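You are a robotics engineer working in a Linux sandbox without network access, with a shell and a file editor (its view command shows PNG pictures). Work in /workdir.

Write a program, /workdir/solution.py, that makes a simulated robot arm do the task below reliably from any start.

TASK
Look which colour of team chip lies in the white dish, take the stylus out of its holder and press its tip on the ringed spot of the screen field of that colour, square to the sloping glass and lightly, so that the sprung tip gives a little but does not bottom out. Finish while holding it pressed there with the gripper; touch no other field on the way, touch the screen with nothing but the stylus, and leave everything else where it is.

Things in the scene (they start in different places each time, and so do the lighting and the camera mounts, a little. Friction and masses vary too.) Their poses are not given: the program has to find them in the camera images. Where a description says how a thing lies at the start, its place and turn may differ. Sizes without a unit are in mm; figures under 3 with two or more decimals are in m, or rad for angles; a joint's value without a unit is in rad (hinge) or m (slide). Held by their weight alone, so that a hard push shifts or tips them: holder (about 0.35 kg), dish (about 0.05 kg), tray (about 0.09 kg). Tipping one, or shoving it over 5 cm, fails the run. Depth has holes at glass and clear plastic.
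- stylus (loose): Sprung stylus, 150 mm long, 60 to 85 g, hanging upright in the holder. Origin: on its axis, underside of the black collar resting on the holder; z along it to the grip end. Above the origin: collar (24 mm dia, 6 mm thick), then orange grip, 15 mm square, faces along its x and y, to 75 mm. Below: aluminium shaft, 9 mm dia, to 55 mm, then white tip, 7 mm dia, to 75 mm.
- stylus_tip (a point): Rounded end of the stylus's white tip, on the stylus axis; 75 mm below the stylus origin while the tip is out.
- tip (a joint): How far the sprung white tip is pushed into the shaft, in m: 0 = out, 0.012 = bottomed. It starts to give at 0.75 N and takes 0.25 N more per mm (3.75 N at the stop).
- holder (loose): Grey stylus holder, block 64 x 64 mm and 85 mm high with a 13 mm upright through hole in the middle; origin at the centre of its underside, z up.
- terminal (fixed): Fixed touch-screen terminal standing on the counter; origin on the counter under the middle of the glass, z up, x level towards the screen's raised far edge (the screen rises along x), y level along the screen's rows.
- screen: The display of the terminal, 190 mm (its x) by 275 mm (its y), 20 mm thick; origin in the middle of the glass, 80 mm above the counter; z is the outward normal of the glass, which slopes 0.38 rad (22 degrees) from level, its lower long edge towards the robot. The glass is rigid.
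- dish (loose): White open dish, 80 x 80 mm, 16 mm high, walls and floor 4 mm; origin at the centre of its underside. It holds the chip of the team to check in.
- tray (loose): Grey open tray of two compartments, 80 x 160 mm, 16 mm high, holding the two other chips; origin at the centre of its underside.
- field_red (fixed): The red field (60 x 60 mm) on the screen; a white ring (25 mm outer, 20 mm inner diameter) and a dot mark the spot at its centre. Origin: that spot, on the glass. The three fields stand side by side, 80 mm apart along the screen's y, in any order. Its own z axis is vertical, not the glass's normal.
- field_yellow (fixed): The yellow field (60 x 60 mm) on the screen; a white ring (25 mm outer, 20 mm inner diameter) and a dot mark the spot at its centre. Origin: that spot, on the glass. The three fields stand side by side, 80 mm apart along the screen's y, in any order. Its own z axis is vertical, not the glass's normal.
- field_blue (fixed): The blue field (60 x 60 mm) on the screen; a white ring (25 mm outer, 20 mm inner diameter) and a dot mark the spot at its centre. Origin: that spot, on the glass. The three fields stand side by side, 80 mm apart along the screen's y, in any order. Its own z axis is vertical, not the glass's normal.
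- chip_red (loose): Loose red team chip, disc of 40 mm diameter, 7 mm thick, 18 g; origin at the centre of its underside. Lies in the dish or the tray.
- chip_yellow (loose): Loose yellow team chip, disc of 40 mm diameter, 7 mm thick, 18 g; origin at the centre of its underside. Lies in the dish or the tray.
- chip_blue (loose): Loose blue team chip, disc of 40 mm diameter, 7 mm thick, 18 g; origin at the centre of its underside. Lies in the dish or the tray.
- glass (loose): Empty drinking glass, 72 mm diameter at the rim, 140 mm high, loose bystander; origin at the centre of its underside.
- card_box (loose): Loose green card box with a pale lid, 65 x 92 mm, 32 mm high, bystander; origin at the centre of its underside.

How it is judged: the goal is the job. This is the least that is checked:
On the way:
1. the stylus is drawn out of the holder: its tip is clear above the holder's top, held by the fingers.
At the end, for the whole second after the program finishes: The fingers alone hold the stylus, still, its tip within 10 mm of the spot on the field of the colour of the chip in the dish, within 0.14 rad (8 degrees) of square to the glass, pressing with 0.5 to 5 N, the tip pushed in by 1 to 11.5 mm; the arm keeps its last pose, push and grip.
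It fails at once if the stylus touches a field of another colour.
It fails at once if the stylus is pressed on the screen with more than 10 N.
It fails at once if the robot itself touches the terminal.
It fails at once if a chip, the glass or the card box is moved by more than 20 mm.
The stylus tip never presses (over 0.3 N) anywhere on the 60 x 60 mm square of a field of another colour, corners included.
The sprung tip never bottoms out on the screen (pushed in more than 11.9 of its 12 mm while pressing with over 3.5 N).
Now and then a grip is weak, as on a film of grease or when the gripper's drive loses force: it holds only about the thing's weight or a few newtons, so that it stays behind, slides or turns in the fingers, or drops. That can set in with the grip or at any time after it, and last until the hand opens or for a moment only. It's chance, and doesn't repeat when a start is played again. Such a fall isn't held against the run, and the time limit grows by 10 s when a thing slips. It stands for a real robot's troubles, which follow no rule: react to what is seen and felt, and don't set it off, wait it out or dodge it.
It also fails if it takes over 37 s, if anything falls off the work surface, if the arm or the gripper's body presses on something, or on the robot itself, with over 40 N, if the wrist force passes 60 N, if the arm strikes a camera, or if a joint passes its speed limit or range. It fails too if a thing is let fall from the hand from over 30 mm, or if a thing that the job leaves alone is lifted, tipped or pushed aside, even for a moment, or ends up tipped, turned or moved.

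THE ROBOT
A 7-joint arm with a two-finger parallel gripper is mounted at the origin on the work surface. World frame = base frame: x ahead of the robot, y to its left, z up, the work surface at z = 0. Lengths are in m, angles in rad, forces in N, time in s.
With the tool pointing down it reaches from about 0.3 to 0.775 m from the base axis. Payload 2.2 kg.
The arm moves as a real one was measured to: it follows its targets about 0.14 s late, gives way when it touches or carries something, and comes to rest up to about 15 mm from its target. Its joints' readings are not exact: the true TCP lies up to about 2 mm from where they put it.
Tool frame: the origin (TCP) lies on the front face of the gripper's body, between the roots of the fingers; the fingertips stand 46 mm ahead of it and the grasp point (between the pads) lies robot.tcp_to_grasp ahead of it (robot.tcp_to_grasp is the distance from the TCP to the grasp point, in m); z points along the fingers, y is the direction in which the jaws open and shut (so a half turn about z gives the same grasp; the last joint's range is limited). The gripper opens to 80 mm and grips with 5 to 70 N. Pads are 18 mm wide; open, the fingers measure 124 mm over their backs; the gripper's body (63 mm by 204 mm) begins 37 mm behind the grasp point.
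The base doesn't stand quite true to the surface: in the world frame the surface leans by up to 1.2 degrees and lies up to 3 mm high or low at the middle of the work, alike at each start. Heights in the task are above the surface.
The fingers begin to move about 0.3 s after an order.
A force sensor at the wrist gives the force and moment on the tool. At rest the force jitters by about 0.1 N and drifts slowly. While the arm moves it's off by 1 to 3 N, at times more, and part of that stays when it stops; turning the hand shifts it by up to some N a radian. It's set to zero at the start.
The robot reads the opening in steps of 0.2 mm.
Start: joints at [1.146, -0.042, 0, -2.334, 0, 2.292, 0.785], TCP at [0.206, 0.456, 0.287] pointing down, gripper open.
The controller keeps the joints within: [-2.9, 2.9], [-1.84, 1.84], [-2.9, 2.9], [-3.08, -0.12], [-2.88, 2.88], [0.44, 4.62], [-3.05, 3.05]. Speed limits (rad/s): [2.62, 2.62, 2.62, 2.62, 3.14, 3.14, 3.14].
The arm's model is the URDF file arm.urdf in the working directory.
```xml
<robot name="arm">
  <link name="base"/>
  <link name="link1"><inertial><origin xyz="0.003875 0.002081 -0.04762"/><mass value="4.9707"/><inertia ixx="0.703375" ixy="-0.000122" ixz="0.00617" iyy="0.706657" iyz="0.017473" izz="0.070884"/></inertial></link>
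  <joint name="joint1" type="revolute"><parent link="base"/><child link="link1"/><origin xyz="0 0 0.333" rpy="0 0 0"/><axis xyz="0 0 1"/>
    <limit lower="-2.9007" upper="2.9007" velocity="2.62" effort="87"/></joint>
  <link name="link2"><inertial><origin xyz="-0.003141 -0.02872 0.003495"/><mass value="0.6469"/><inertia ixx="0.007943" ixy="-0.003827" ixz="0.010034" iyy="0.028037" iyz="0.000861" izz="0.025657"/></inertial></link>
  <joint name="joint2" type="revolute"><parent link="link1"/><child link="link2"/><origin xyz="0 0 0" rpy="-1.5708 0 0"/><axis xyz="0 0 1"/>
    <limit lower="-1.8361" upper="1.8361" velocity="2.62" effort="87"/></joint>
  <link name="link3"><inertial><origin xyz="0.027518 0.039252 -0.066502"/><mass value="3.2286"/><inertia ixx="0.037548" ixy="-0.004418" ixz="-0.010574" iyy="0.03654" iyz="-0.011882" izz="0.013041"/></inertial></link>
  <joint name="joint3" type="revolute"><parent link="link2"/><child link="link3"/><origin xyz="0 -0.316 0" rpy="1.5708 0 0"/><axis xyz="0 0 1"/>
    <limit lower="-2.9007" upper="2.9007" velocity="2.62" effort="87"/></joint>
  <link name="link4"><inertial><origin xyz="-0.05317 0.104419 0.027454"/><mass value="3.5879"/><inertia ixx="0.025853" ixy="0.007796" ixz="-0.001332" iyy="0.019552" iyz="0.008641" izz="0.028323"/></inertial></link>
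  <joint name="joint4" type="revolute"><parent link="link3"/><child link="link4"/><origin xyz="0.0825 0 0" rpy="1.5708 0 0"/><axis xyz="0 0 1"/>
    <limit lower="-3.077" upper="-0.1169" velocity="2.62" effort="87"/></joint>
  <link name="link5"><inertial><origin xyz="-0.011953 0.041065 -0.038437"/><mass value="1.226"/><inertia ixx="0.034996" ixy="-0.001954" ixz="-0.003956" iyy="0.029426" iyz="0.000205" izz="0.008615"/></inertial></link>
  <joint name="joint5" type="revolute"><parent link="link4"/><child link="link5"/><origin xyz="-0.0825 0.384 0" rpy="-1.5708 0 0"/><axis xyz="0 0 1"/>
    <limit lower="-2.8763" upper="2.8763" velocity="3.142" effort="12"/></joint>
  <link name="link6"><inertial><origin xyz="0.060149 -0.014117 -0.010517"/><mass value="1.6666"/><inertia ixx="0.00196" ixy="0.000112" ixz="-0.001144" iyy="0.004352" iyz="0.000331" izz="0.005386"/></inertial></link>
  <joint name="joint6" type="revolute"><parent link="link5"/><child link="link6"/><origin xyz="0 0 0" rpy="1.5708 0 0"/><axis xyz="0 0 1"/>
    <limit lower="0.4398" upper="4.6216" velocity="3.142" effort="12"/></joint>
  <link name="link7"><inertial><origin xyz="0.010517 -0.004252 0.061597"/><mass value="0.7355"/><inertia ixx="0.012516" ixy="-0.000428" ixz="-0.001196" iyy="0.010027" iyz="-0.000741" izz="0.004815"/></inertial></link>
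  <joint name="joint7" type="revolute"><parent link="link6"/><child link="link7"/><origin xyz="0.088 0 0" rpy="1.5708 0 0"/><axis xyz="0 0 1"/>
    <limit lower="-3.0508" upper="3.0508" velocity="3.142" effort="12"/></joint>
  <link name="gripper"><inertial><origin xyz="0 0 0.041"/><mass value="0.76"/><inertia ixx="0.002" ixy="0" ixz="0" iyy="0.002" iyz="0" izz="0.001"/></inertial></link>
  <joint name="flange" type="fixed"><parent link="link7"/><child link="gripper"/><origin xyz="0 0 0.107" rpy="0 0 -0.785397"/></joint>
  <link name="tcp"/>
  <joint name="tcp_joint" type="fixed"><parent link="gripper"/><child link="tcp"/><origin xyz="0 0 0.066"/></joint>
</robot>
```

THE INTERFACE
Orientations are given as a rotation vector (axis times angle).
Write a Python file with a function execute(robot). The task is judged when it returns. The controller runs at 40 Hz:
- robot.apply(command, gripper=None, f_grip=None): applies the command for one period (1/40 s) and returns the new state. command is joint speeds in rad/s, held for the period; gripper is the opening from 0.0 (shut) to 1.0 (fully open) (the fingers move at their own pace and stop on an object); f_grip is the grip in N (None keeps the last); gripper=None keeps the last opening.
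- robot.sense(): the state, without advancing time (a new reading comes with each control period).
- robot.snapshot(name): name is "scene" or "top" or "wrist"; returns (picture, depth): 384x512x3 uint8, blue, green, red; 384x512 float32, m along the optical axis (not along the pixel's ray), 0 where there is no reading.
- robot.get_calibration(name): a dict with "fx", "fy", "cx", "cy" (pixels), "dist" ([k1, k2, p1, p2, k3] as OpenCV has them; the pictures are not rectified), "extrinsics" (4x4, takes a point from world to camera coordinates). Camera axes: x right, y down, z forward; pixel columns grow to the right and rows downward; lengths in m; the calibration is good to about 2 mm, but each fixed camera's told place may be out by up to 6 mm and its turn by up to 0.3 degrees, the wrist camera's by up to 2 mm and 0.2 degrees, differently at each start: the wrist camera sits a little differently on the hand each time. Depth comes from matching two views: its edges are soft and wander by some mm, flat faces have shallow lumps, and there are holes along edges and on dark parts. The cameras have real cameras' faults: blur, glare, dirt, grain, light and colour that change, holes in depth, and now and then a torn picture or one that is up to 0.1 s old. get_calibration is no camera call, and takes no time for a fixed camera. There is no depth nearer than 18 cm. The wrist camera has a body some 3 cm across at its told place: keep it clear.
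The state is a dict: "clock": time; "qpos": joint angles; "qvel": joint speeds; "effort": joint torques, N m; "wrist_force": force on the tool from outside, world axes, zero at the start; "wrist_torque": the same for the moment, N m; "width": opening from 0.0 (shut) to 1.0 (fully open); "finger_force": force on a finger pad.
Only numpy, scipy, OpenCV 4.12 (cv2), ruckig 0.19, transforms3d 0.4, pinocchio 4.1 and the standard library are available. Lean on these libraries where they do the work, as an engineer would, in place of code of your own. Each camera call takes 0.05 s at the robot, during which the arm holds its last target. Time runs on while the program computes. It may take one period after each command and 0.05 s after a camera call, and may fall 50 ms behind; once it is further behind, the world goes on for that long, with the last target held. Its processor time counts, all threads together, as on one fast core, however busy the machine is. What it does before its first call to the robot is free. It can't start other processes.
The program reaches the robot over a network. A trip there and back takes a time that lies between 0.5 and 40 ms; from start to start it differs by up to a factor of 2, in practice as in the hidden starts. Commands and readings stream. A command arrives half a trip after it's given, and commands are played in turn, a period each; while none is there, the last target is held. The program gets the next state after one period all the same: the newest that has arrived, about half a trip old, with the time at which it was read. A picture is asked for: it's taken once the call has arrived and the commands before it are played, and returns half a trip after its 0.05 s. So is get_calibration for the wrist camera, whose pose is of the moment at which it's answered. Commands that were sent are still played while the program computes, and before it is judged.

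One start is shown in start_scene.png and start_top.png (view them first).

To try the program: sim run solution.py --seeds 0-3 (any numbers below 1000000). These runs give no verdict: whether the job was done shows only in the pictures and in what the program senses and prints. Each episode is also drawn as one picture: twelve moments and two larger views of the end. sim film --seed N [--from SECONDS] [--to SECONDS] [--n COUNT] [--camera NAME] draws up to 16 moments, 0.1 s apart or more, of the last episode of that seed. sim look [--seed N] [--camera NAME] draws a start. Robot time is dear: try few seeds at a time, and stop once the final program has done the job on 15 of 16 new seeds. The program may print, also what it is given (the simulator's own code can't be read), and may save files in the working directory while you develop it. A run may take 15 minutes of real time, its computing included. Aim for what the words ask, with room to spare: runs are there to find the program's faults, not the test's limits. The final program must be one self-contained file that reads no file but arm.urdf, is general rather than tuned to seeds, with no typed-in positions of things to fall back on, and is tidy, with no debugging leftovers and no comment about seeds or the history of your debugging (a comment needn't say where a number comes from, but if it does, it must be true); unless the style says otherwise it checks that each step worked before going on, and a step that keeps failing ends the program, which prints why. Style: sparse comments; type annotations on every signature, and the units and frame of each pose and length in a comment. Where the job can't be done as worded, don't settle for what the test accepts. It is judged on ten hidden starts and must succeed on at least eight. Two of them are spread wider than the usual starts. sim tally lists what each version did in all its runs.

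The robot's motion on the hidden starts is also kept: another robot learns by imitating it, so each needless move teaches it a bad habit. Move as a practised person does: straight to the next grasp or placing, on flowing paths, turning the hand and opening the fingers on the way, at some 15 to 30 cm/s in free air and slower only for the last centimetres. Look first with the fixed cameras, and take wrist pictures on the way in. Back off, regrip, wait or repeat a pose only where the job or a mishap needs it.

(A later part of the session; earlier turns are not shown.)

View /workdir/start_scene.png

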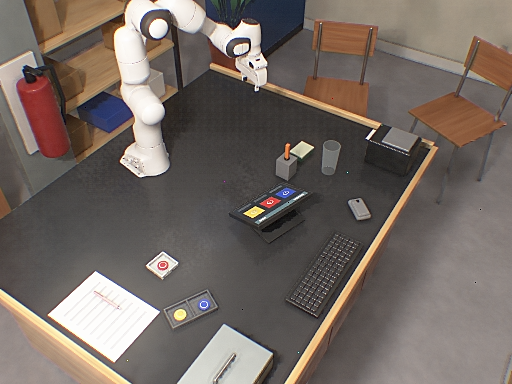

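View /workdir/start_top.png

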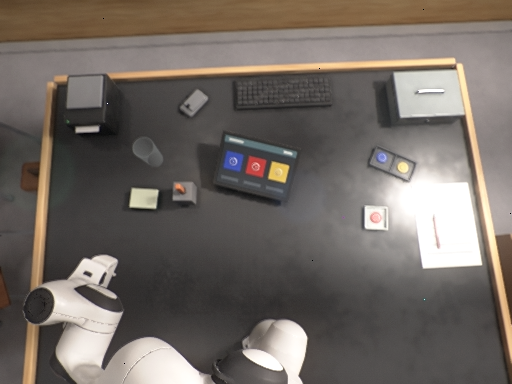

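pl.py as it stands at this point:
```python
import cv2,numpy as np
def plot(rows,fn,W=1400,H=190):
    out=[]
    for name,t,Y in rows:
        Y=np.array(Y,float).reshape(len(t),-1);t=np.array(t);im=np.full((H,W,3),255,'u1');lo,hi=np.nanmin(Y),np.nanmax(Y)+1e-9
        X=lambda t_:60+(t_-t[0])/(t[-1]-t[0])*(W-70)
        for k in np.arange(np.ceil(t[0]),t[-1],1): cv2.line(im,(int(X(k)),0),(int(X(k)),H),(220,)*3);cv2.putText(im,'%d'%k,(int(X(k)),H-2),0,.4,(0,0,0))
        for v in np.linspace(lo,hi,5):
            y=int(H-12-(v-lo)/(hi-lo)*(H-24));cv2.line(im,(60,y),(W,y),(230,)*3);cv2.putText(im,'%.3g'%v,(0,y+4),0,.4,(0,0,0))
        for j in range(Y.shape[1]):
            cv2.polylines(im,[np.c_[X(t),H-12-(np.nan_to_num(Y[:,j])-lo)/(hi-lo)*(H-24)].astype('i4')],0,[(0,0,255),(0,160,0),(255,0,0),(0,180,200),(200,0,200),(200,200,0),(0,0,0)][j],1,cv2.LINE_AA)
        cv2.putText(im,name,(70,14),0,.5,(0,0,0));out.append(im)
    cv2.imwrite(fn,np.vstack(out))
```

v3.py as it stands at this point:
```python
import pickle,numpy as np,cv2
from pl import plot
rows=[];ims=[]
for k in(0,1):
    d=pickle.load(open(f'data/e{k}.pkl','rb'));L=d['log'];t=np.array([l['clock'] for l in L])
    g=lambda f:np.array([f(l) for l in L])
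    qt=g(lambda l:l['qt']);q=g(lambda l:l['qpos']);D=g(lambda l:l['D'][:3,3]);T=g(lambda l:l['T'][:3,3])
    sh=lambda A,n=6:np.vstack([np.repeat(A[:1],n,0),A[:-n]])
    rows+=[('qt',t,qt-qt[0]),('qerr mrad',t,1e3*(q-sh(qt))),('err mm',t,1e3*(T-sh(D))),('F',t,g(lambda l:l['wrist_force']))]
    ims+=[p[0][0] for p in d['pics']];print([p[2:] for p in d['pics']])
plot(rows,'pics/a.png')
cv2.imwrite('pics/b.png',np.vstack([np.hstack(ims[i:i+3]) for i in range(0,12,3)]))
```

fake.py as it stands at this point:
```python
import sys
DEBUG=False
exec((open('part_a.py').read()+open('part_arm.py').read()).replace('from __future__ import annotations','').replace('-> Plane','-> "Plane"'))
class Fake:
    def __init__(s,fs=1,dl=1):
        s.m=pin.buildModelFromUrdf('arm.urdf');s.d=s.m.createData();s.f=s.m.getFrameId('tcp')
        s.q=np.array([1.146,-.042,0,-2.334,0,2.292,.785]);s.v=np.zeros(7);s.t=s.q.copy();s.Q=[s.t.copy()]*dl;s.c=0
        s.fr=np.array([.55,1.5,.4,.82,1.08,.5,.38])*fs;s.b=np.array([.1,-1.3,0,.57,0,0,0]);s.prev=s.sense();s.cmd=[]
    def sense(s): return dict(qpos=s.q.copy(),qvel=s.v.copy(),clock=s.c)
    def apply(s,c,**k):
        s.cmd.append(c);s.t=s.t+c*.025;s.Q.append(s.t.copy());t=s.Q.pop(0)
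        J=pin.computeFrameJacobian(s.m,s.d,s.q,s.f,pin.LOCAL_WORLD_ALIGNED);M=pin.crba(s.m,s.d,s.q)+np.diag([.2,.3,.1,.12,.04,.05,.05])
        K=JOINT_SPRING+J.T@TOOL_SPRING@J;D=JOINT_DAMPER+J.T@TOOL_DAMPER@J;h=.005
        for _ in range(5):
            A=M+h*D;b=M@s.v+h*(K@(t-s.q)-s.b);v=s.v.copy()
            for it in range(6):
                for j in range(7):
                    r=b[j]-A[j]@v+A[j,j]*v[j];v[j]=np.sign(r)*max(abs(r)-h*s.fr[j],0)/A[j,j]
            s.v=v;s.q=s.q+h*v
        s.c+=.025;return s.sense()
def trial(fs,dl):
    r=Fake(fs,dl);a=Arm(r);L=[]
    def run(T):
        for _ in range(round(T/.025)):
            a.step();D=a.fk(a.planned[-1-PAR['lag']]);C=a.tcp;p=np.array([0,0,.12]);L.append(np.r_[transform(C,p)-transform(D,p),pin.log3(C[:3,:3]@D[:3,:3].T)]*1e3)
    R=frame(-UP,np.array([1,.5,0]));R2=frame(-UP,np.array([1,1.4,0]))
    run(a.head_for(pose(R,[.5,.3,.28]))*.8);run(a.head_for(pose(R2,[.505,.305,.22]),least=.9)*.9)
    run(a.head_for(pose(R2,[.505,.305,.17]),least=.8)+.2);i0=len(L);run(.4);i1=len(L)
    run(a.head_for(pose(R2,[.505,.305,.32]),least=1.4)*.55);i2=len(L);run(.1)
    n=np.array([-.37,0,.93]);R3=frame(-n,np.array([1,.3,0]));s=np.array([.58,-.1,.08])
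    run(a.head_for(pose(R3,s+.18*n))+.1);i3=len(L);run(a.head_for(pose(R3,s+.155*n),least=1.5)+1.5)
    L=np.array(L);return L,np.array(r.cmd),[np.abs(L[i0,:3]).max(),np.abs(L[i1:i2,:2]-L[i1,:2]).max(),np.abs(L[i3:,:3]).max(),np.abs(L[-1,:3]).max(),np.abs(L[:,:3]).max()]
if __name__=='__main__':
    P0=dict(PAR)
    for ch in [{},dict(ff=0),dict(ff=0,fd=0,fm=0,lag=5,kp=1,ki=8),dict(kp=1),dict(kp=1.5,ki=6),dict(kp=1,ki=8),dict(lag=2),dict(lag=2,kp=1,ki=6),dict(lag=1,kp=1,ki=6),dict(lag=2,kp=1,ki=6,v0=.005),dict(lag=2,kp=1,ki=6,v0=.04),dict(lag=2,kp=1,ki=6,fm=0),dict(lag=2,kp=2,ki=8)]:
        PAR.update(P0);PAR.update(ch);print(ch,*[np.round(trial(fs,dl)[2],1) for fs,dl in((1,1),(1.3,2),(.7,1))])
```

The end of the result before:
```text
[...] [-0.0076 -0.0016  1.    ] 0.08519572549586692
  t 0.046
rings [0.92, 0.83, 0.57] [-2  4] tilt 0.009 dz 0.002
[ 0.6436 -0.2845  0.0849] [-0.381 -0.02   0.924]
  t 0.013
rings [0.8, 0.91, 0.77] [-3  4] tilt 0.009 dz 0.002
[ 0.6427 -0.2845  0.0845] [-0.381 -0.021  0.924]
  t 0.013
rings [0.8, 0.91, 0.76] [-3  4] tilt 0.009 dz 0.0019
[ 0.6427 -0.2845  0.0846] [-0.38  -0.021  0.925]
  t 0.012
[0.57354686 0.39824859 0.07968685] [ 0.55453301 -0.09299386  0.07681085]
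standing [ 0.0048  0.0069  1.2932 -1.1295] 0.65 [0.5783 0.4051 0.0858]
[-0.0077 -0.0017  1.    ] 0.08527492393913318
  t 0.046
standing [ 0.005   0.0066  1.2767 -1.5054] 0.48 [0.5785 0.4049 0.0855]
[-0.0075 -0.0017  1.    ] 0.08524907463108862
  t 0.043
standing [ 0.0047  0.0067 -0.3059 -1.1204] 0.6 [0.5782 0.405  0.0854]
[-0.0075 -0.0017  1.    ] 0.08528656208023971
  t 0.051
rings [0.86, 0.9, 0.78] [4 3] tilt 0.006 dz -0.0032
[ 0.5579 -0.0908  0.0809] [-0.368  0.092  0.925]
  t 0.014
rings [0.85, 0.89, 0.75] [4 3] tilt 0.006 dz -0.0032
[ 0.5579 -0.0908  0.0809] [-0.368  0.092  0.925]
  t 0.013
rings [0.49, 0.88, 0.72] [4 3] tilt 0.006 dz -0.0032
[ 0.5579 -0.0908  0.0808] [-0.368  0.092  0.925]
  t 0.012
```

```bash
cd /workdir; cat > rec.py <<'E'

DEBUG=True
_execute=execute
class _Rec:
    def __init__(s,r): s.r=r;s.log=[];s.pics=[];s.cal={};s.tcp_to_grasp=r.tcp_to_grasp
    def sense(s): return s.r.sense()
    def apply(s,c,**k):
        st=s.r.apply(c,**k);s.log.append(dict(st,cmd=np.array(c)));return st
    def snapshot(s,n):
        p=s.r.snapshot(n);s.pics.append((n,p,s.r.sense()));return p
    def get_calibration(s,n):
        s.cal[n]=s.r.get_calibration(n);return s.cal[n]
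def execute(robot):
    import pickle,os
    r=_Rec(robot)
    try: _execute(r)
    finally:
        k=len([f for f in os.listdir('data') if f[0]=='r']);print('REC',k)
        pickle.dump(dict(log=r.log,pics=r.pics,cal=r.cal),open('data/r%d.pkl'%k,'wb'))
E
cat > exp2_b.py <<'E'
def execute(robot):
    V=[]
    for n in('top','scene'):
        c=robot.get_calibration(n);V.append(View(*robot.snapshot(n),Lens(c),np.linalg.inv(c['extrinsics'])))
    cw=robot.get_calibration('wrist');lens=Lens(cw)
    c=find_counter(V[0]);sc=find_screen(V[0],c);h=find_holder(V[0],c,sc);team=find_team(V,c)
    a=Arm(robot);he=np.linalg.inv(a.tcp)@np.linalg.inv(cw['extrinsics']);up=c.normal
    def snap():
        im=robot.snapshot('wrist');a.state=robot.sense();return View(*im,lens,a.tcp@he)
    a.set_jaws(.044,30)
    a.run(a.head_for(pose(frame(-up,h),h+.19*up))-.25)
    v=snap();up=find_counter(v).normal;S=find_standing_stylus(v,h,up)
    x=max((s*S[:3,i] for s in(1,-1) for i in(0,1)),key=lambda x:x@a.goal[:3,0]);R=frame(-up,x)
    a.run(a.head_for(pose(R,S[:3,3]+.138*up),.1,.7)-.15)
    S=find_standing_stylus(snap(),S[:3,3],up)
    x=max((s*S[:3,i] for s in(1,-1) for i in(0,1)),key=lambda x:x@a.goal[:3,0]);R=frame(-up,x)
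    a.head_for(pose(R,S[:3,3]+.138*up))
    a.run(a.head_for(pose(R,S[:3,3]+.088*up),.07)-.15);a.set_jaws(0,30);a.run(.2)
    print('grasp err',(np.linalg.inv(a.tcp)@S).round(4));a.run(.6);snap();H=np.linalg.inv(a.tcp)@S;print(H.round(4),a.width)
    a.run(a.head_for(pose(R,S[:3,3]+.238*up),.11)*.65)
    R=frame(-sc.normal,a.goal[:3,0]+unit(sc.spot(team))*1);tip=transform(H,np.array([0,0,TIP_Z]))
    at=lambda d:pose(R,sc.spot(team)+d*sc.normal-R@tip)
    T=a.head_for(at(.07));a.run(.4);snap();a.run(T-.9);a.run(a.head_for(at(.035),least=.7)-.15)
    sc=refine_screen(snap(),sc,team);R=frame(-sc.normal,R[:,0])
    a.run(a.head_for(at(.01),least=.7));snap();a.run(a.head_for(at(-.005),least=1.2)+.5);snap();a.run(.5)
E
cat part_a.py part_arm.py part_w.py exp2_b.py rec.py > exp2.py; sim run exp2.py --seeds 20-23
cat > show.py <<'E'
import pickle,sys,numpy as np,cv2,pinocchio as pin
from pl import plot
m=pin.buildModelFromUrdf('arm.urdf');dt=m.createData();fid=m.getFrameId('tcp')
def fk(q):
    pin.framesForwardKinematics(m,dt,q);return dt.oMf[fid].homogeneous.copy()
rows=[];ims=[]
for k in sys.argv[2:]:
    d=pickle.load(open(f'data/r{k}.pkl','rb'));L=d['log'];g=lambda n:np.array([l[n] for l in L]);t=g('clock');T=np.array([fk(q) for q in g('qpos')])
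    P=T[:,:3,3];F=np.einsum('nij,ni->nj',T[:,:3,:3],g('wrist_force'))
    A=dict(p=('pos',t,P),v=('speed',t,np.linalg.norm(np.gradient(P,t,axis=0),axis=1)),f=('F tool',t,np.clip(F,-6,6)),w=('width mm, finger N',t,np.c_[g('width')*80,g('finger_force')]),c=('cmd',t,g('cmd')),q=('q',t,g('qpos')),m=('torque',t,g('wrist_torque')))
    rows+=[A[c] for c in sys.argv[1]]
    for n,p,s in d['pics']:
        if n=='wrist': ims.append(cv2.putText(p[0].copy(),'%s %.2f'%(k,s['clock']),(5,20),0,.6,(0,255,0),2))
plot(rows,'pics/a.png',H=min(190,1500//len(rows)))
ims=[i[:,96:416] for i in ims];n=6
while len(ims)%n: ims.append(0*ims[0])
cv2.imwrite('pics/b.png',np.vstack([np.hstack(ims[i:i+n]) for i in range(0,len(ims),n)]))
E
python3 show.py vfw 0 1 2 3
```

View /workdir/pics/a.png

View /workdir/pics/b.png

```text
seed 20: stopped at 1.25 s: the program stopped with an error, or used up its computing time (1.25 s, 0.1 s of it while the program computed)
  peaks (forces smoothed over 0.04 s; joint_speed as a share of its limit): {'wrist_N': 1.49, 'joint_speed': 0.17}
  printed:
    Traceback (most recent call last):
      File "/workdir/exp2.py", line 522, in execute
        try: _execute(r)
             ~~~~~~~~^^^
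      File "/workdir/exp2.py", line 494, in execute
        x=max((s*S[:3,i] for s in(1,-1) for i in(0,1)),key=lambda x:x@a.goal[:3,0]);R=frame(-up,x)
      File "/workdir/exp2.py", line 494, in <genexpr>
        x=max((s*S[:3,i] for s in(1,-1) for i in(0,1)),key=lambda x:x@a.goal[:3,0]);R=frame(-up,x)
                 ~^^^^^^
    TypeError: 'NoneType' object is not subscriptable
    screen misfit 0.0005383065698450302
    holder [0.399 0.381 0.089] 0.94596684 136.2
    {'red': ([0.41, -0.46], 57, 236), 'yellow': ([0.615, -0.365], 76, 92), 'blue': ([0.585, -0.44], 61, 102)}
    standing [ 6.7000e-03  1.9000e-03  2.0640e-01 -4.7931e+00] 2.05 [0.4057 0.3826 0.0854]
    REC 0
seed 21: ran (11.76 s, 0.12 s of it while the program computed)
  peaks (forces smoothed over 0.04 s; joint_speed as a share of its limit): {'wrist_N': 2.2, 'joint_speed': 0.29}
  printed:
    screen misfit 0.00045903114576805034
    holder [0.525 0.274 0.091] 0.9757991 119.76094
    {'red': ([0.655, -0.29], 70, 108), 'yellow': ([0.465, -0.4], 57, 184), 'blue': ([0.695, -0.35], 58, 109)}
    standing [-3.000e-04 -3.000e-03  5.141e-01 -4.488e-01] 0.38 [0.5243 0.2711 0.0863]
    standing [-0.0023  0.001   0.5102 -0.2034] 0.4 [0.5221 0.2721 0.0818]
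    grasp err [[ 1.00e+00 -2.80e-03  2.10e-03 -5.00e-04]
     [-2.80e-03 -1.00e+00  3.30e-03 -9.00e-04]
     [ 2.10e-03 -3.30e-03 -1.00e+00  8.38e-02]
     [ 0.00e+00  0.00e+00  0.00e+00  1.00e+00]]
    [[ 1.00e+00 -2.20e-03  1.20e-03 -1.40e-03]
     [-2.20e-03 -1.00e+00  6.00e-04  1.00e-04]
     [ 1.20e-03 -6.00e-04 -1.00e+00  8.98e-02]
     [ 0.00e+00  0.00e+00  0.00e+00  1.00e+00]] 0.014757763975155281
    rings [0.9, 0.79, 0.91] [-4 -7] tilt 0.007 dz 0.0053
    REC 3
seed 22: ran (11.15 s, 0.11 s of it while the program computed)
  peaks (forces smoothed over 0.04 s; joint_speed as a share of its limit): {'wrist_N': 8.44, 'joint_speed': 0.31}
  printed:
    screen misfit 0.0014355753527616139
    holder [0.375 0.239 0.094] 0.94570905 115.0
    {'red': ([0.32, -0.375], 77, 230), 'yellow': ([0.55, -0.455], 77, 105), 'blue': ([0.55, -0.535], 58, 107)}
    standing [ 4.4000e-03  1.8000e-03  2.4312e+00 -7.3440e-01] 0.37 [0.3794 0.2403 0.0841]
    standing [-0.0021  0.0037 -0.6581 -0.7407] 0.45 [0.3774 0.244  0.0787]
    grasp err [[ 0.0034  1.      0.0049 -0.0024]
     [ 1.     -0.0034  0.0062 -0.0016]
     [ 0.0062  0.0049 -1.      0.0835]
     [ 0.      0.      0.      1.    ]]
    [[ 2.70e-03  1.00e+00 -2.00e-03 -1.50e-03]
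     [ 1.00e+00 -2.70e-03  1.00e-03 -2.00e-04]
     [ 1.00e-03 -2.00e-03 -1.00e+00  8.83e-02]
     [ 0.00e+00  0.00e+00  0.00e+00  1.00e+00]] 0.014757763975155281
    rings [0.88, 0.9, 0.83] [0 1] tilt 0.002 dz 0.0144
    REC 2
seed 23: stopped at 2.48 s: the program stopped with an error, or used up its computing time (2.48 s, 0.12 s of it while the program computed)
  peaks (forces smoothed over 0.04 s; joint_speed as a share of its limit): {'wrist_N': 0.68, 'joint_speed': 0.18}
  printed:
    Traceback (most recent call last):
      File "/workdir/exp2.py", line 522, in execute
        try: _execute(r)
             ~~~~~~~~^^^
      File "/workdir/exp2.py", line 494, in execute
        x=max((s*S[:3,i] for s in(1,-1) for i in(0,1)),key=lambda x:x@a.goal[:3,0]);R=frame(-up,x)
      File "/workdir/exp2.py", line 494, in <genexpr>
        x=max((s*S[:3,i] for s in(1,-1) for i in(0,1)),key=lambda x:x@a.goal[:3,0]);R=frame(-up,x)
                 ~^^^^^^
    TypeError: 'NoneType' object is not subscriptable
    screen misfit 0.0022062545934917284
    holder [0.565 0.264 0.082] 0.96854675 127.71562
    {'red': ([0.54, -0.39], 47, 118), 'yellow': ([0.365, -0.35], 48, 204), 'blue': ([0.55, -0.455], 45, 118)}
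    standing [ 0.0031  0.0039  1.9487 -0.8894] 1.82 [0.5679 0.2675 0.0889]
    REC 1
seed 20 drawn, picture: /workdir/pics/film_26_20.png
seed 21 drawn, picture: /workdir/pics/film_26_21.png
seed 22 drawn, picture: /workdir/pics/film_26_22.png
seed 23 drawn, picture: /workdir/pics/film_26_23.png
4 run
```

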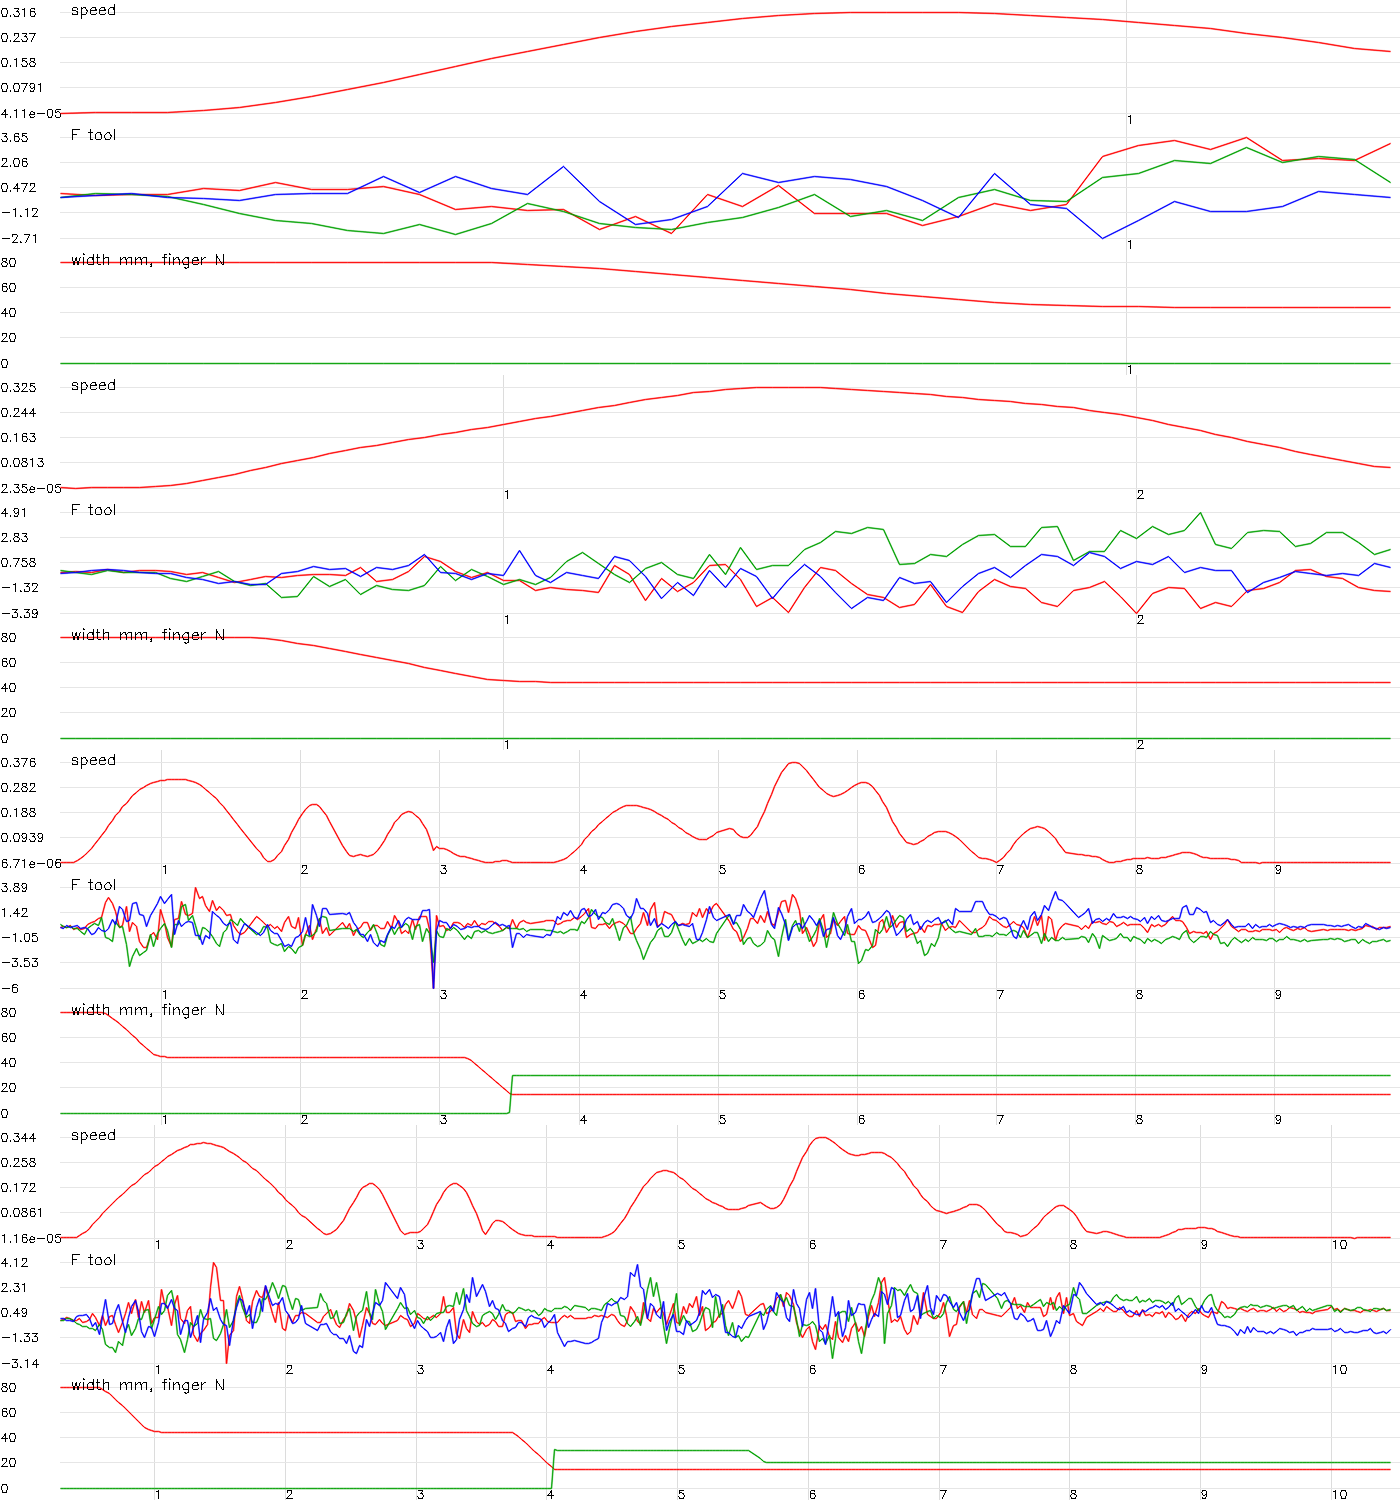

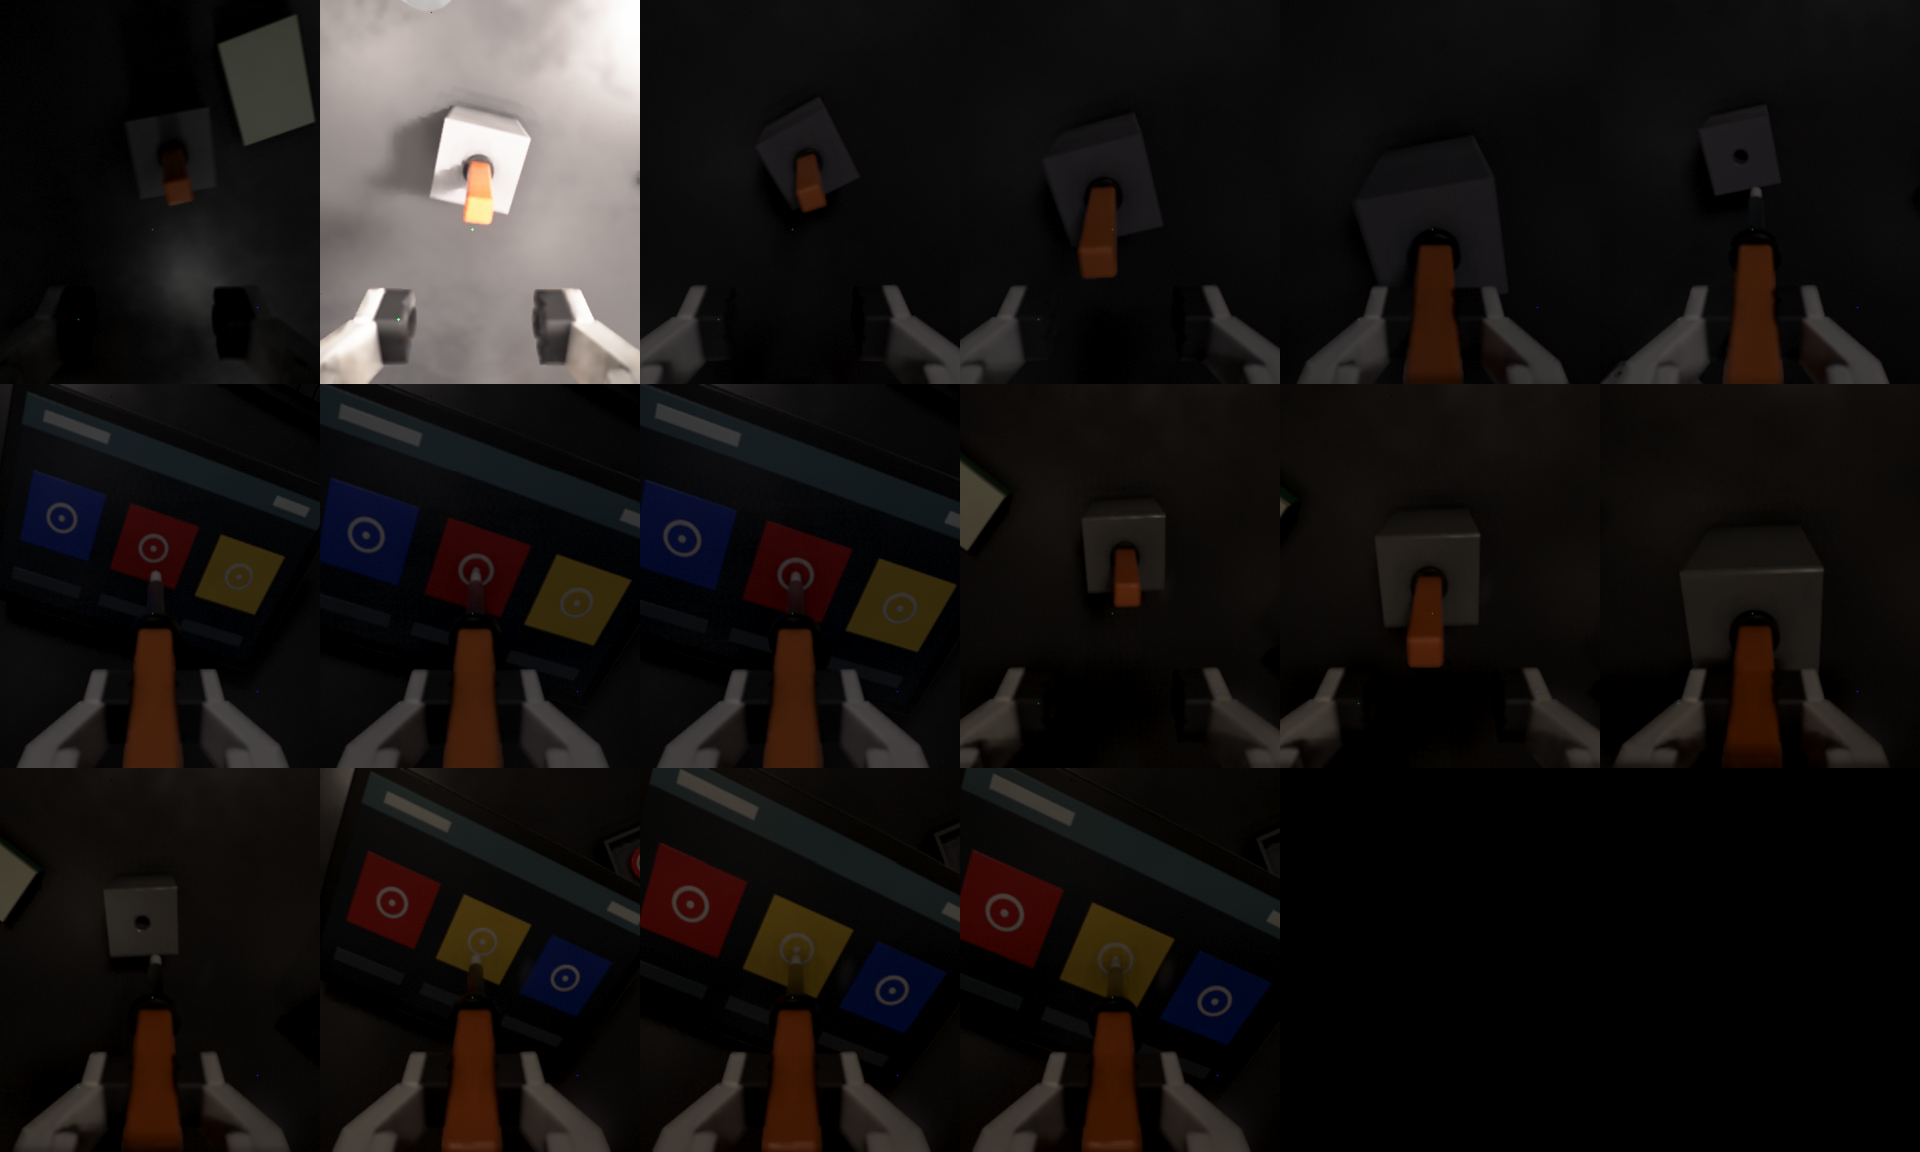

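```bash
cd /workdir; cat > v4.py <<'E'
import pickle,numpy as np,cv2
from pl import plot
from show_fk import fk
ims=[];rows=[]
for k in (2,3):
    d=pickle.load(open(f'data/r{k}.pkl','rb'));W=[p for p in d['pics'] if p[0]=='wrist']
    for n,(im,z),s in W[2:]:
        a=np.clip(im[140:300,216:296]*2.5,0,255).astype('u1');b=cv2.applyColorMap(np.clip((z[140:300,216:296]-.17)/.15*255,0,255).astype('u1'),cv2.COLORMAP_TURBO);b[z[140:300,216:296]==0]=0
        ims.append(cv2.resize(np.vstack([a,b]),None,fx=2.3,fy=2.3,interpolation=cv2.INTER_NEAREST))
    L=d['log'];g=lambda n:np.array([l[n] for l in L]);t=g('clock');q=g('qpos');qt=q[0]+np.cumsum(g('cmd'),0)*.025
    P=np.array([fk(x)[:3,3] for x in q]);Pt=np.array([fk(x)[:3,3] for x in qt]);m=(t>1.7)&(t<4.5)
    rows+=[('z',t[m],np.c_[P[m,2],Pt[m,2]]),('cmd',t,g('cmd'))]
cv2.imwrite('pics/b.png',np.hstack(ims));plot(rows,'pics/a.png',H=260)
for k in (0,1):
    d=pickle.load(open(f'data/r{k}.pkl','rb'));im=d['pics'][2][1][0];print(im[140:230:5,270 if k==0 else 255].tolist())
E
head -6 show.py | sed '/^rows/d' > show_fk.py; python3 v4.py
```

View /workdir/pics/a.png

View /workdir/pics/b.png

```text
[[0, 0, 1], [0, 0, 0], [0, 0, 13], [0, 5, 17], [0, 5, 17], [0, 5, 16], [0, 4, 15], [0, 0, 13], [0, 11, 31], [14, 30, 59], [12, 28, 56], [15, 29, 58], [20, 32, 58], [17, 21, 36], [18, 18, 18], [19, 19, 20], [21, 21, 21], [24, 25, 25]]
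[[243, 245, 249], [242, 244, 249], [231, 233, 241], [111, 117, 137], [99, 105, 121], [98, 155, 250], [131, 183, 254], [138, 192, 254], [134, 193, 254], [134, 193, 254], [122, 187, 254], [116, 184, 254], [158, 237, 254], [165, 240, 254], [165, 240, 254], [167, 239, 254], [156, 232, 254], [140, 144, 165]]
```

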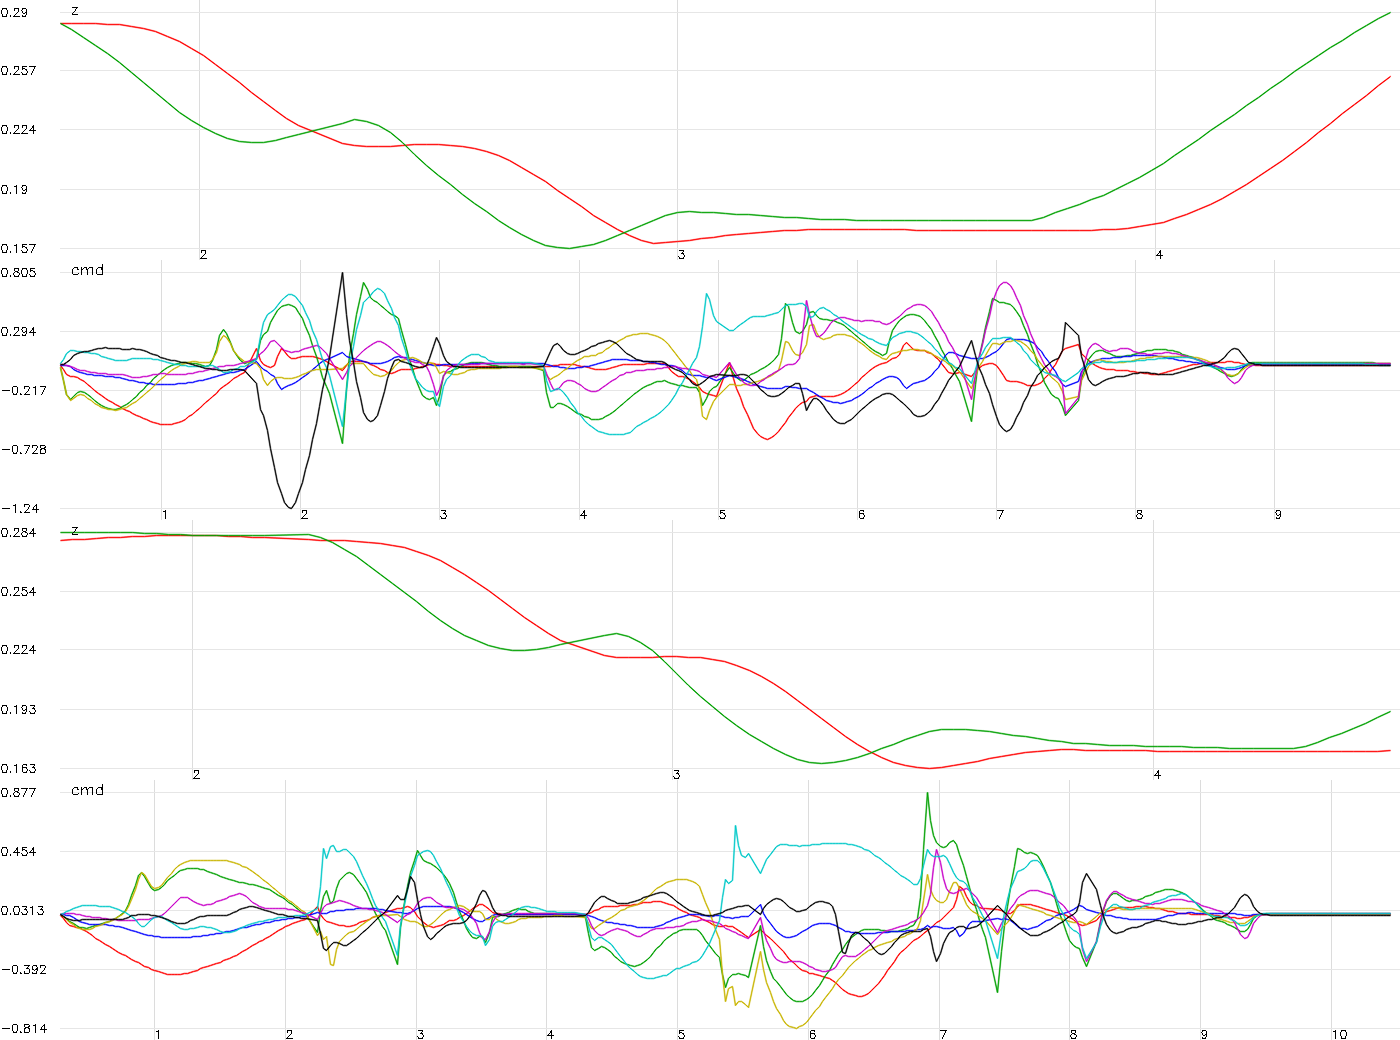

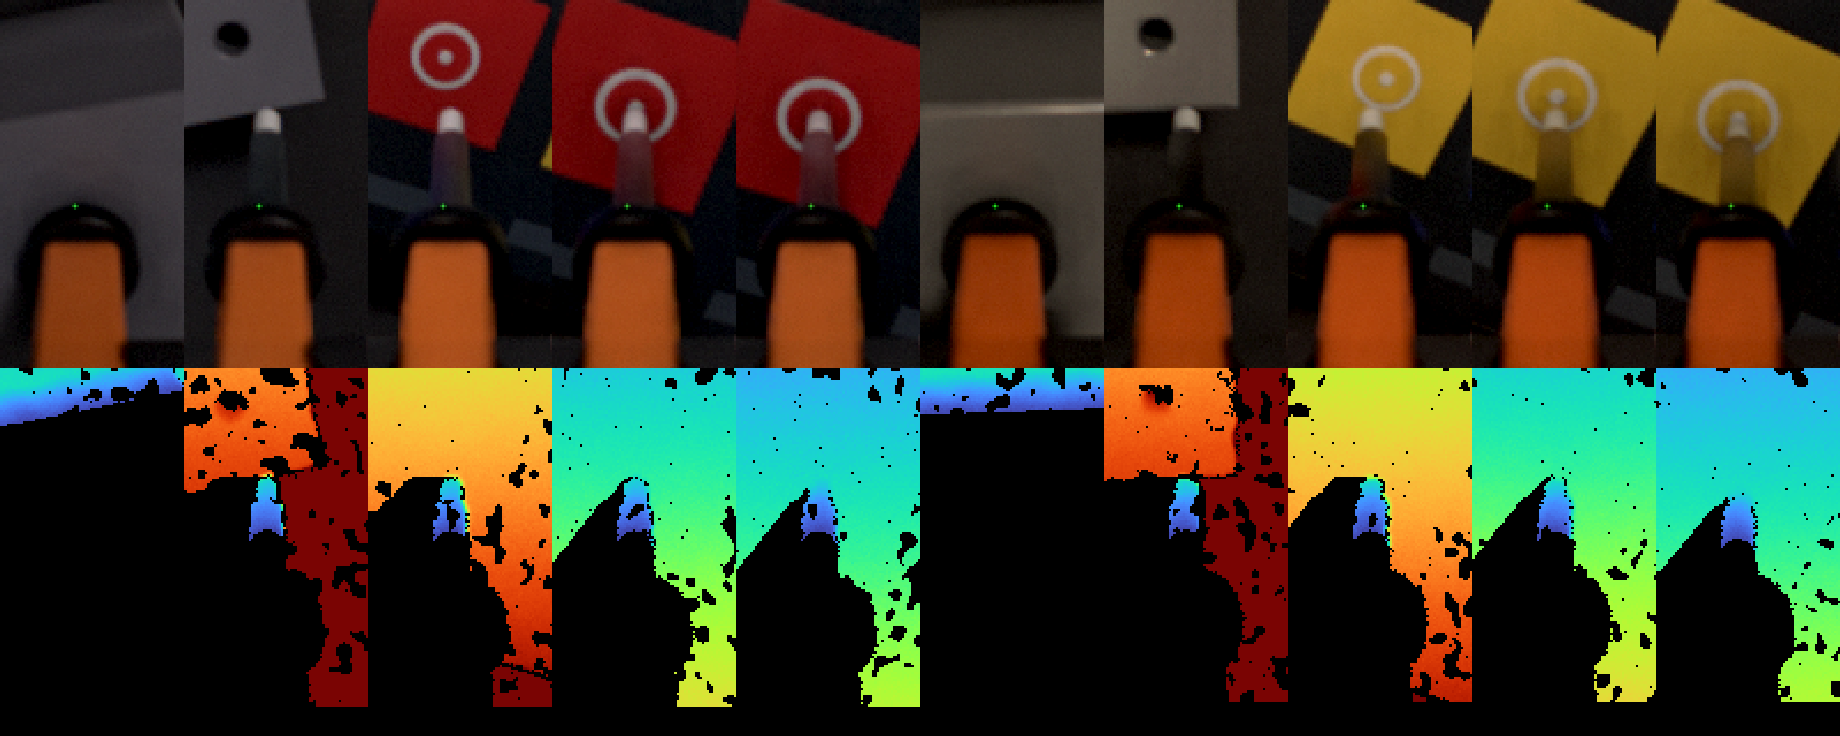

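```bash
cd /workdir; cat > fit2.py <<'E'
from fake import *
import pickle
from scipy.optimize import minimize
def replay(k,dl,fs,ms):
    L=pickle.load(open(f'data/r{k}.pkl','rb'))['log'];r=Fake(fs,dl);r.b*=ms;E=[];tp=None
    for l in L[:330]:
        if tp is not None:
            for _ in range(round((l['clock']-tp)/.025)-1): r.apply(np.zeros(7))
        s=r.apply(l['cmd']);tp=l['clock'];E.append(s['qpos']-l['qpos'])
    return (np.std(E,0)*1e3).round(1),(np.mean(E,0)*1e3).round(1)
for k in(2,3):
    for dl in(1,2,3,4):
        for fs in(1,1.3): print(k,dl,fs,*replay(k,dl,fs,1))
    print(replay(k,2,1,0))
E
python3 fit2.py
```

```text
2 1 1 [ 9.5  5.9  5.8  3.6  5.1 10.7  5.9] [-5.   1.9  1.7  1.2  1.1  5.2 -0.1]
2 1 1.3 [8.6 6.5 4.3 4.4 6.  8.1 8.4] [-4.1  1.8  0.9  1.7 -1.7  3.5  3.8]
2 2 1 [6.5 2.5 4.7 2.  1.7 5.1 1.8] [-2.5  1.3  2.8  1.3 -0.4  3.4  2.7]
2 2 1.3 [5.2 7.9 3.3 5.5 7.  4.8 7.5] [-1.6  1.2  2.   1.8 -3.1  1.7  6.5]
2 3 1 [5.4 6.4 4.7 3.6 4.  4.3 5.2] [-0.   0.7  3.8  1.4 -1.8  1.7  5.4]
2 3 1.3 [ 4.1 12.   3.9  7.6  9.9  7.9  9.8] [ 0.9  0.7  3.1  1.9 -4.6 -0.   9.2]
2 4 1 [ 7.4 11.7  5.9  6.4  8.   9.6 10.2] [ 2.5  0.2  4.9  1.5 -3.3 -0.1  8. ]
2 4 1.3 [ 6.6 16.9  5.6 10.2 13.4 13.5 13.7] [ 3.4  0.2  4.1  2.  -6.  -1.7 11.8]
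(array([6.6, 3.5, 4.9, 2.1, 1.7, 4.8, 1.9]), array([ -1.5, -12.1,   1.6,  -1.3,  -0.9,  -3.3,   2.6]))
3 1 1 [8.1 5.  6.  5.7 3.2 7.3 2.2] [-3.  -0.9  0.  -0.7 -1.2  4.6  2.1]
3 1 1.3 [6.4 3.8 4.5 3.5 5.3 4.5 6. ] [-2.6 -1.9  0.3 -0.8 -3.3  3.   5.9]
3 2 1 [5.1 1.4 5.9 1.6 1.1 3.9 1.7] [-0.1 -0.8  1.3  0.2 -0.6  2.5  2.7]
3 2 1.3 [2.8 6.3 4.5 5.4 7.  5.2 6.3] [ 0.3 -1.9  1.5  0.1 -2.7  0.9  6.5]
3 3 1 [5.1 6.2 6.1 6.3 3.1 6.8 2.5] [ 2.7 -0.7  2.5  1.1  0.1  0.5  3.3]
3 3 1.3 [ 3.7 11.1  4.9 10.6  9.2 10.   7. ] [ 3.1 -1.7  2.7  1.  -2.  -1.1  7. ]
3 4 1 [ 8.1 11.6  6.7 11.9  5.9 12.1  3.8] [ 5.6 -0.6  3.7  2.   0.7 -1.5  3.8]
3 4 1.3 [ 7.7 16.3  5.7 16.2 11.7 15.6  7.8] [ 6.  -1.6  3.9  2.  -1.4 -3.1  7.6]
(array([5.1, 4.7, 6. , 2.7, 1.1, 2.9, 1.7]), array([  1.1, -11.5,   0.4,  -1.7,  -1. ,  -3.6,   2.6]))
```

```bash
cd /workdir; python3 - <<'E'
s=open('fake.py').read()
s=s[:s.index('def trial')]+'''def trial(fs,dl):
    r=Fake(fs,dl);a=Arm(r);a.planned=[a.target.copy()]*8;L=[];Z=[]
    def run(T):
        for _ in range(round(T/.025)):
            a.step();D=a.fk(a.planned[-1-PAR['lag']]);C=a.tcp;p=np.array([0,0,.12]);L.append(np.r_[transform(C,p)-transform(D,p),pin.log3(C[:3,:3]@D[:3,:3].T)]*1e3);Z.append(C[2,3])
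    R=frame(-UP,np.array([.2,1,0]));R2=frame(-UP,np.array([.8,1,0]))
    run(a.head_for(pose(R,[.5,.3,.25]))-.35)
    run(a.head_for(pose(R2,[.505,.305,.17]),least=1.2)+.2);i0=len(L);run(.3);i1=len(L);ov=(.17-min(Z))*1e3
    run(a.head_for(pose(R2,[.505,.305,.32]),least=1.4)*.55);i2=len(L);run(.1)
    n=np.array([-.37,0,.93]);R3=frame(-n,np.array([0,1,0]));s=np.array([.58,-.1,.08])
    run(a.head_for(pose(R3,s+.2*n))-.2);run(a.head_for(pose(R3,s+.17*n),least=.7));i3=len(L);run(a.head_for(pose(R3,s+.155*n),least=1.2)+1.5)
    L=np.array(L);return L,np.array(r.cmd),[ov,np.abs(L[i0,:3]).max(),np.abs(L[i1:i2,:2]-L[i1,:2]).max(),np.abs(L[i3:,:3]).max(),np.abs(L[-1,:3]).max(),np.abs(L[:,:3]).max()]
if __name__=='__main__':
    P0=dict(PAR)
    for ch in [{},dict(lag=4),dict(lag=4,kp=.5),dict(lag=4,kp=.5,ki=3),dict(lag=4,kp=.5,ki=3,ff=1),dict(lag=4,kp=.6,ki=3,ff=1,v0=.008),dict(lag=5,kp=.6,ki=3,ff=1),dict(lag=4,kp=.6,ki=3,ff=1,fm=1.3),dict(lag=4,kp=.6,ki=3,ff=1,a=.35),dict(lag=5,kp=.6,ki=3,ff=1,a=.35),dict(lag=4,kp=.8,ki=2,ff=1)]:
        PAR.update(P0);PAR.update(ch);print(ch);print('   ',*[np.round(trial(fs,dl)[2],1) for fs,dl in((1,2),(1,3),(.85,2),(1.15,1))])
'''
open('fake.py','w').write(s)
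E
python3 fake.py
```

```text
{}
    [-1.6  1.7  2.7  3.7  0.6  9.8] [-1.1  1.6  1.   6.5  0.2 11.8] [-1.3  1.3  0.9  3.5  0.1  9.9] [-1.8  2.3  3.9  2.2  0.2 10.6]
{'lag': 4}
    [-1.9  2.4  3.3  2.9  0.2 10.9] [-1.2  2.1  3.5  4.8  0.6 10.8] [-1.9  2.3  2.   2.4  0.4 11.1] [-2.3  2.7  3.9  2.   0.4 12. ]
{'lag': 4, 'kp': 0.5}
    [-0.9  3.8  4.4  2.7  0.7 11. ] [-1.4  3.4  1.7  4.4  0.6 11.6] [-1.5  3.4  2.3  2.8  0.4 10.6] [-1.8  3.7  4.1  1.4  0.3 12.6]
{'lag': 4, 'kp': 0.5, 'ki': 3}
    [-2.5  3.4  3.1  2.3  0.2 11.3] [-2.   2.1  1.5  4.1  0.2 10.2] [-2.7  3.   1.2  2.4  0.3 11.4] [-2.7  4.   4.1  2.5  0.9 13.5]
{'lag': 4, 'kp': 0.5, 'ki': 3, 'ff': 1}
    [-2.9  2.9  1.1  2.5  0.5 11.5] [-1.7  1.7  1.9  4.2  0.2 10.2] [-2.1  2.5  0.9  2.2  0.5 11.8] [-3.3  4.   3.2  2.6  0.9 13.6]
{'lag': 4, 'kp': 0.6, 'ki': 3, 'ff': 1, 'v0': 0.008}
    [-2.2  2.4  0.8  2.2  0.3 11.6] [-0.8  1.6  1.6  4.   0.2 10. ] [-1.1  1.9  1.1  2.1  0.6 11.9] [-3.3  3.5  2.1  2.6  0.8 13.5]
{'lag': 5, 'kp': 0.6, 'ki': 3, 'ff': 1}
    [-3.3  4.   2.3  2.6  1.  13.6] [-3.1  3.4  1.2  2.8  0.4 11.4] [-3.2  3.6  1.3  2.2  0.7 13.9] [-3.6  4.5  3.4  3.7  0.9 15.8]
{'lag': 4, 'kp': 0.6, 'ki': 3, 'ff': 1, 'fm': 1.3}
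    [-2.5  3.1  2.6  1.6  0.7 11.4] [-2.3  2.5  0.9  2.7  0.4  9.6] [-2.6  2.7  1.1  1.8  0.9 11.7] [-2.8  3.7  3.3  2.6  0.7 13.4]
{'lag': 4, 'kp': 0.6, 'ki': 3, 'ff': 1, 'a': 0.35}
    [-2.8  3.1  1.3  3.6  0.5 11.9] [-1.2  2.2  1.5  5.7  0.9 11.8] [-1.6  2.5  1.   3.3  0.7 11.9] [-3.1  4.1  3.6  2.9  0.5 13.3]
{'lag': 5, 'kp': 0.6, 'ki': 3, 'ff': 1, 'a': 0.35}
    [-3.1  4.5  2.   2.7  0.5 13.5] [-2.7  4.   2.2  4.2  0.3 12.7] [-2.9  3.9  1.5  2.4  0.8 13.7] [-3.5  4.8  3.7  3.8  0.5 15.6]
{'lag': 4, 'kp': 0.8, 'ki': 2, 'ff': 1}
    [-1.8  1.8  1.6  2.4  0.5 12.3] [-1.1  1.1  1.2  4.   0.4 10.3] [-1.5  1.5  1.7  2.4  0.7 12.6] [-2.9  2.9  3.   4.   1.1 14.5]
```

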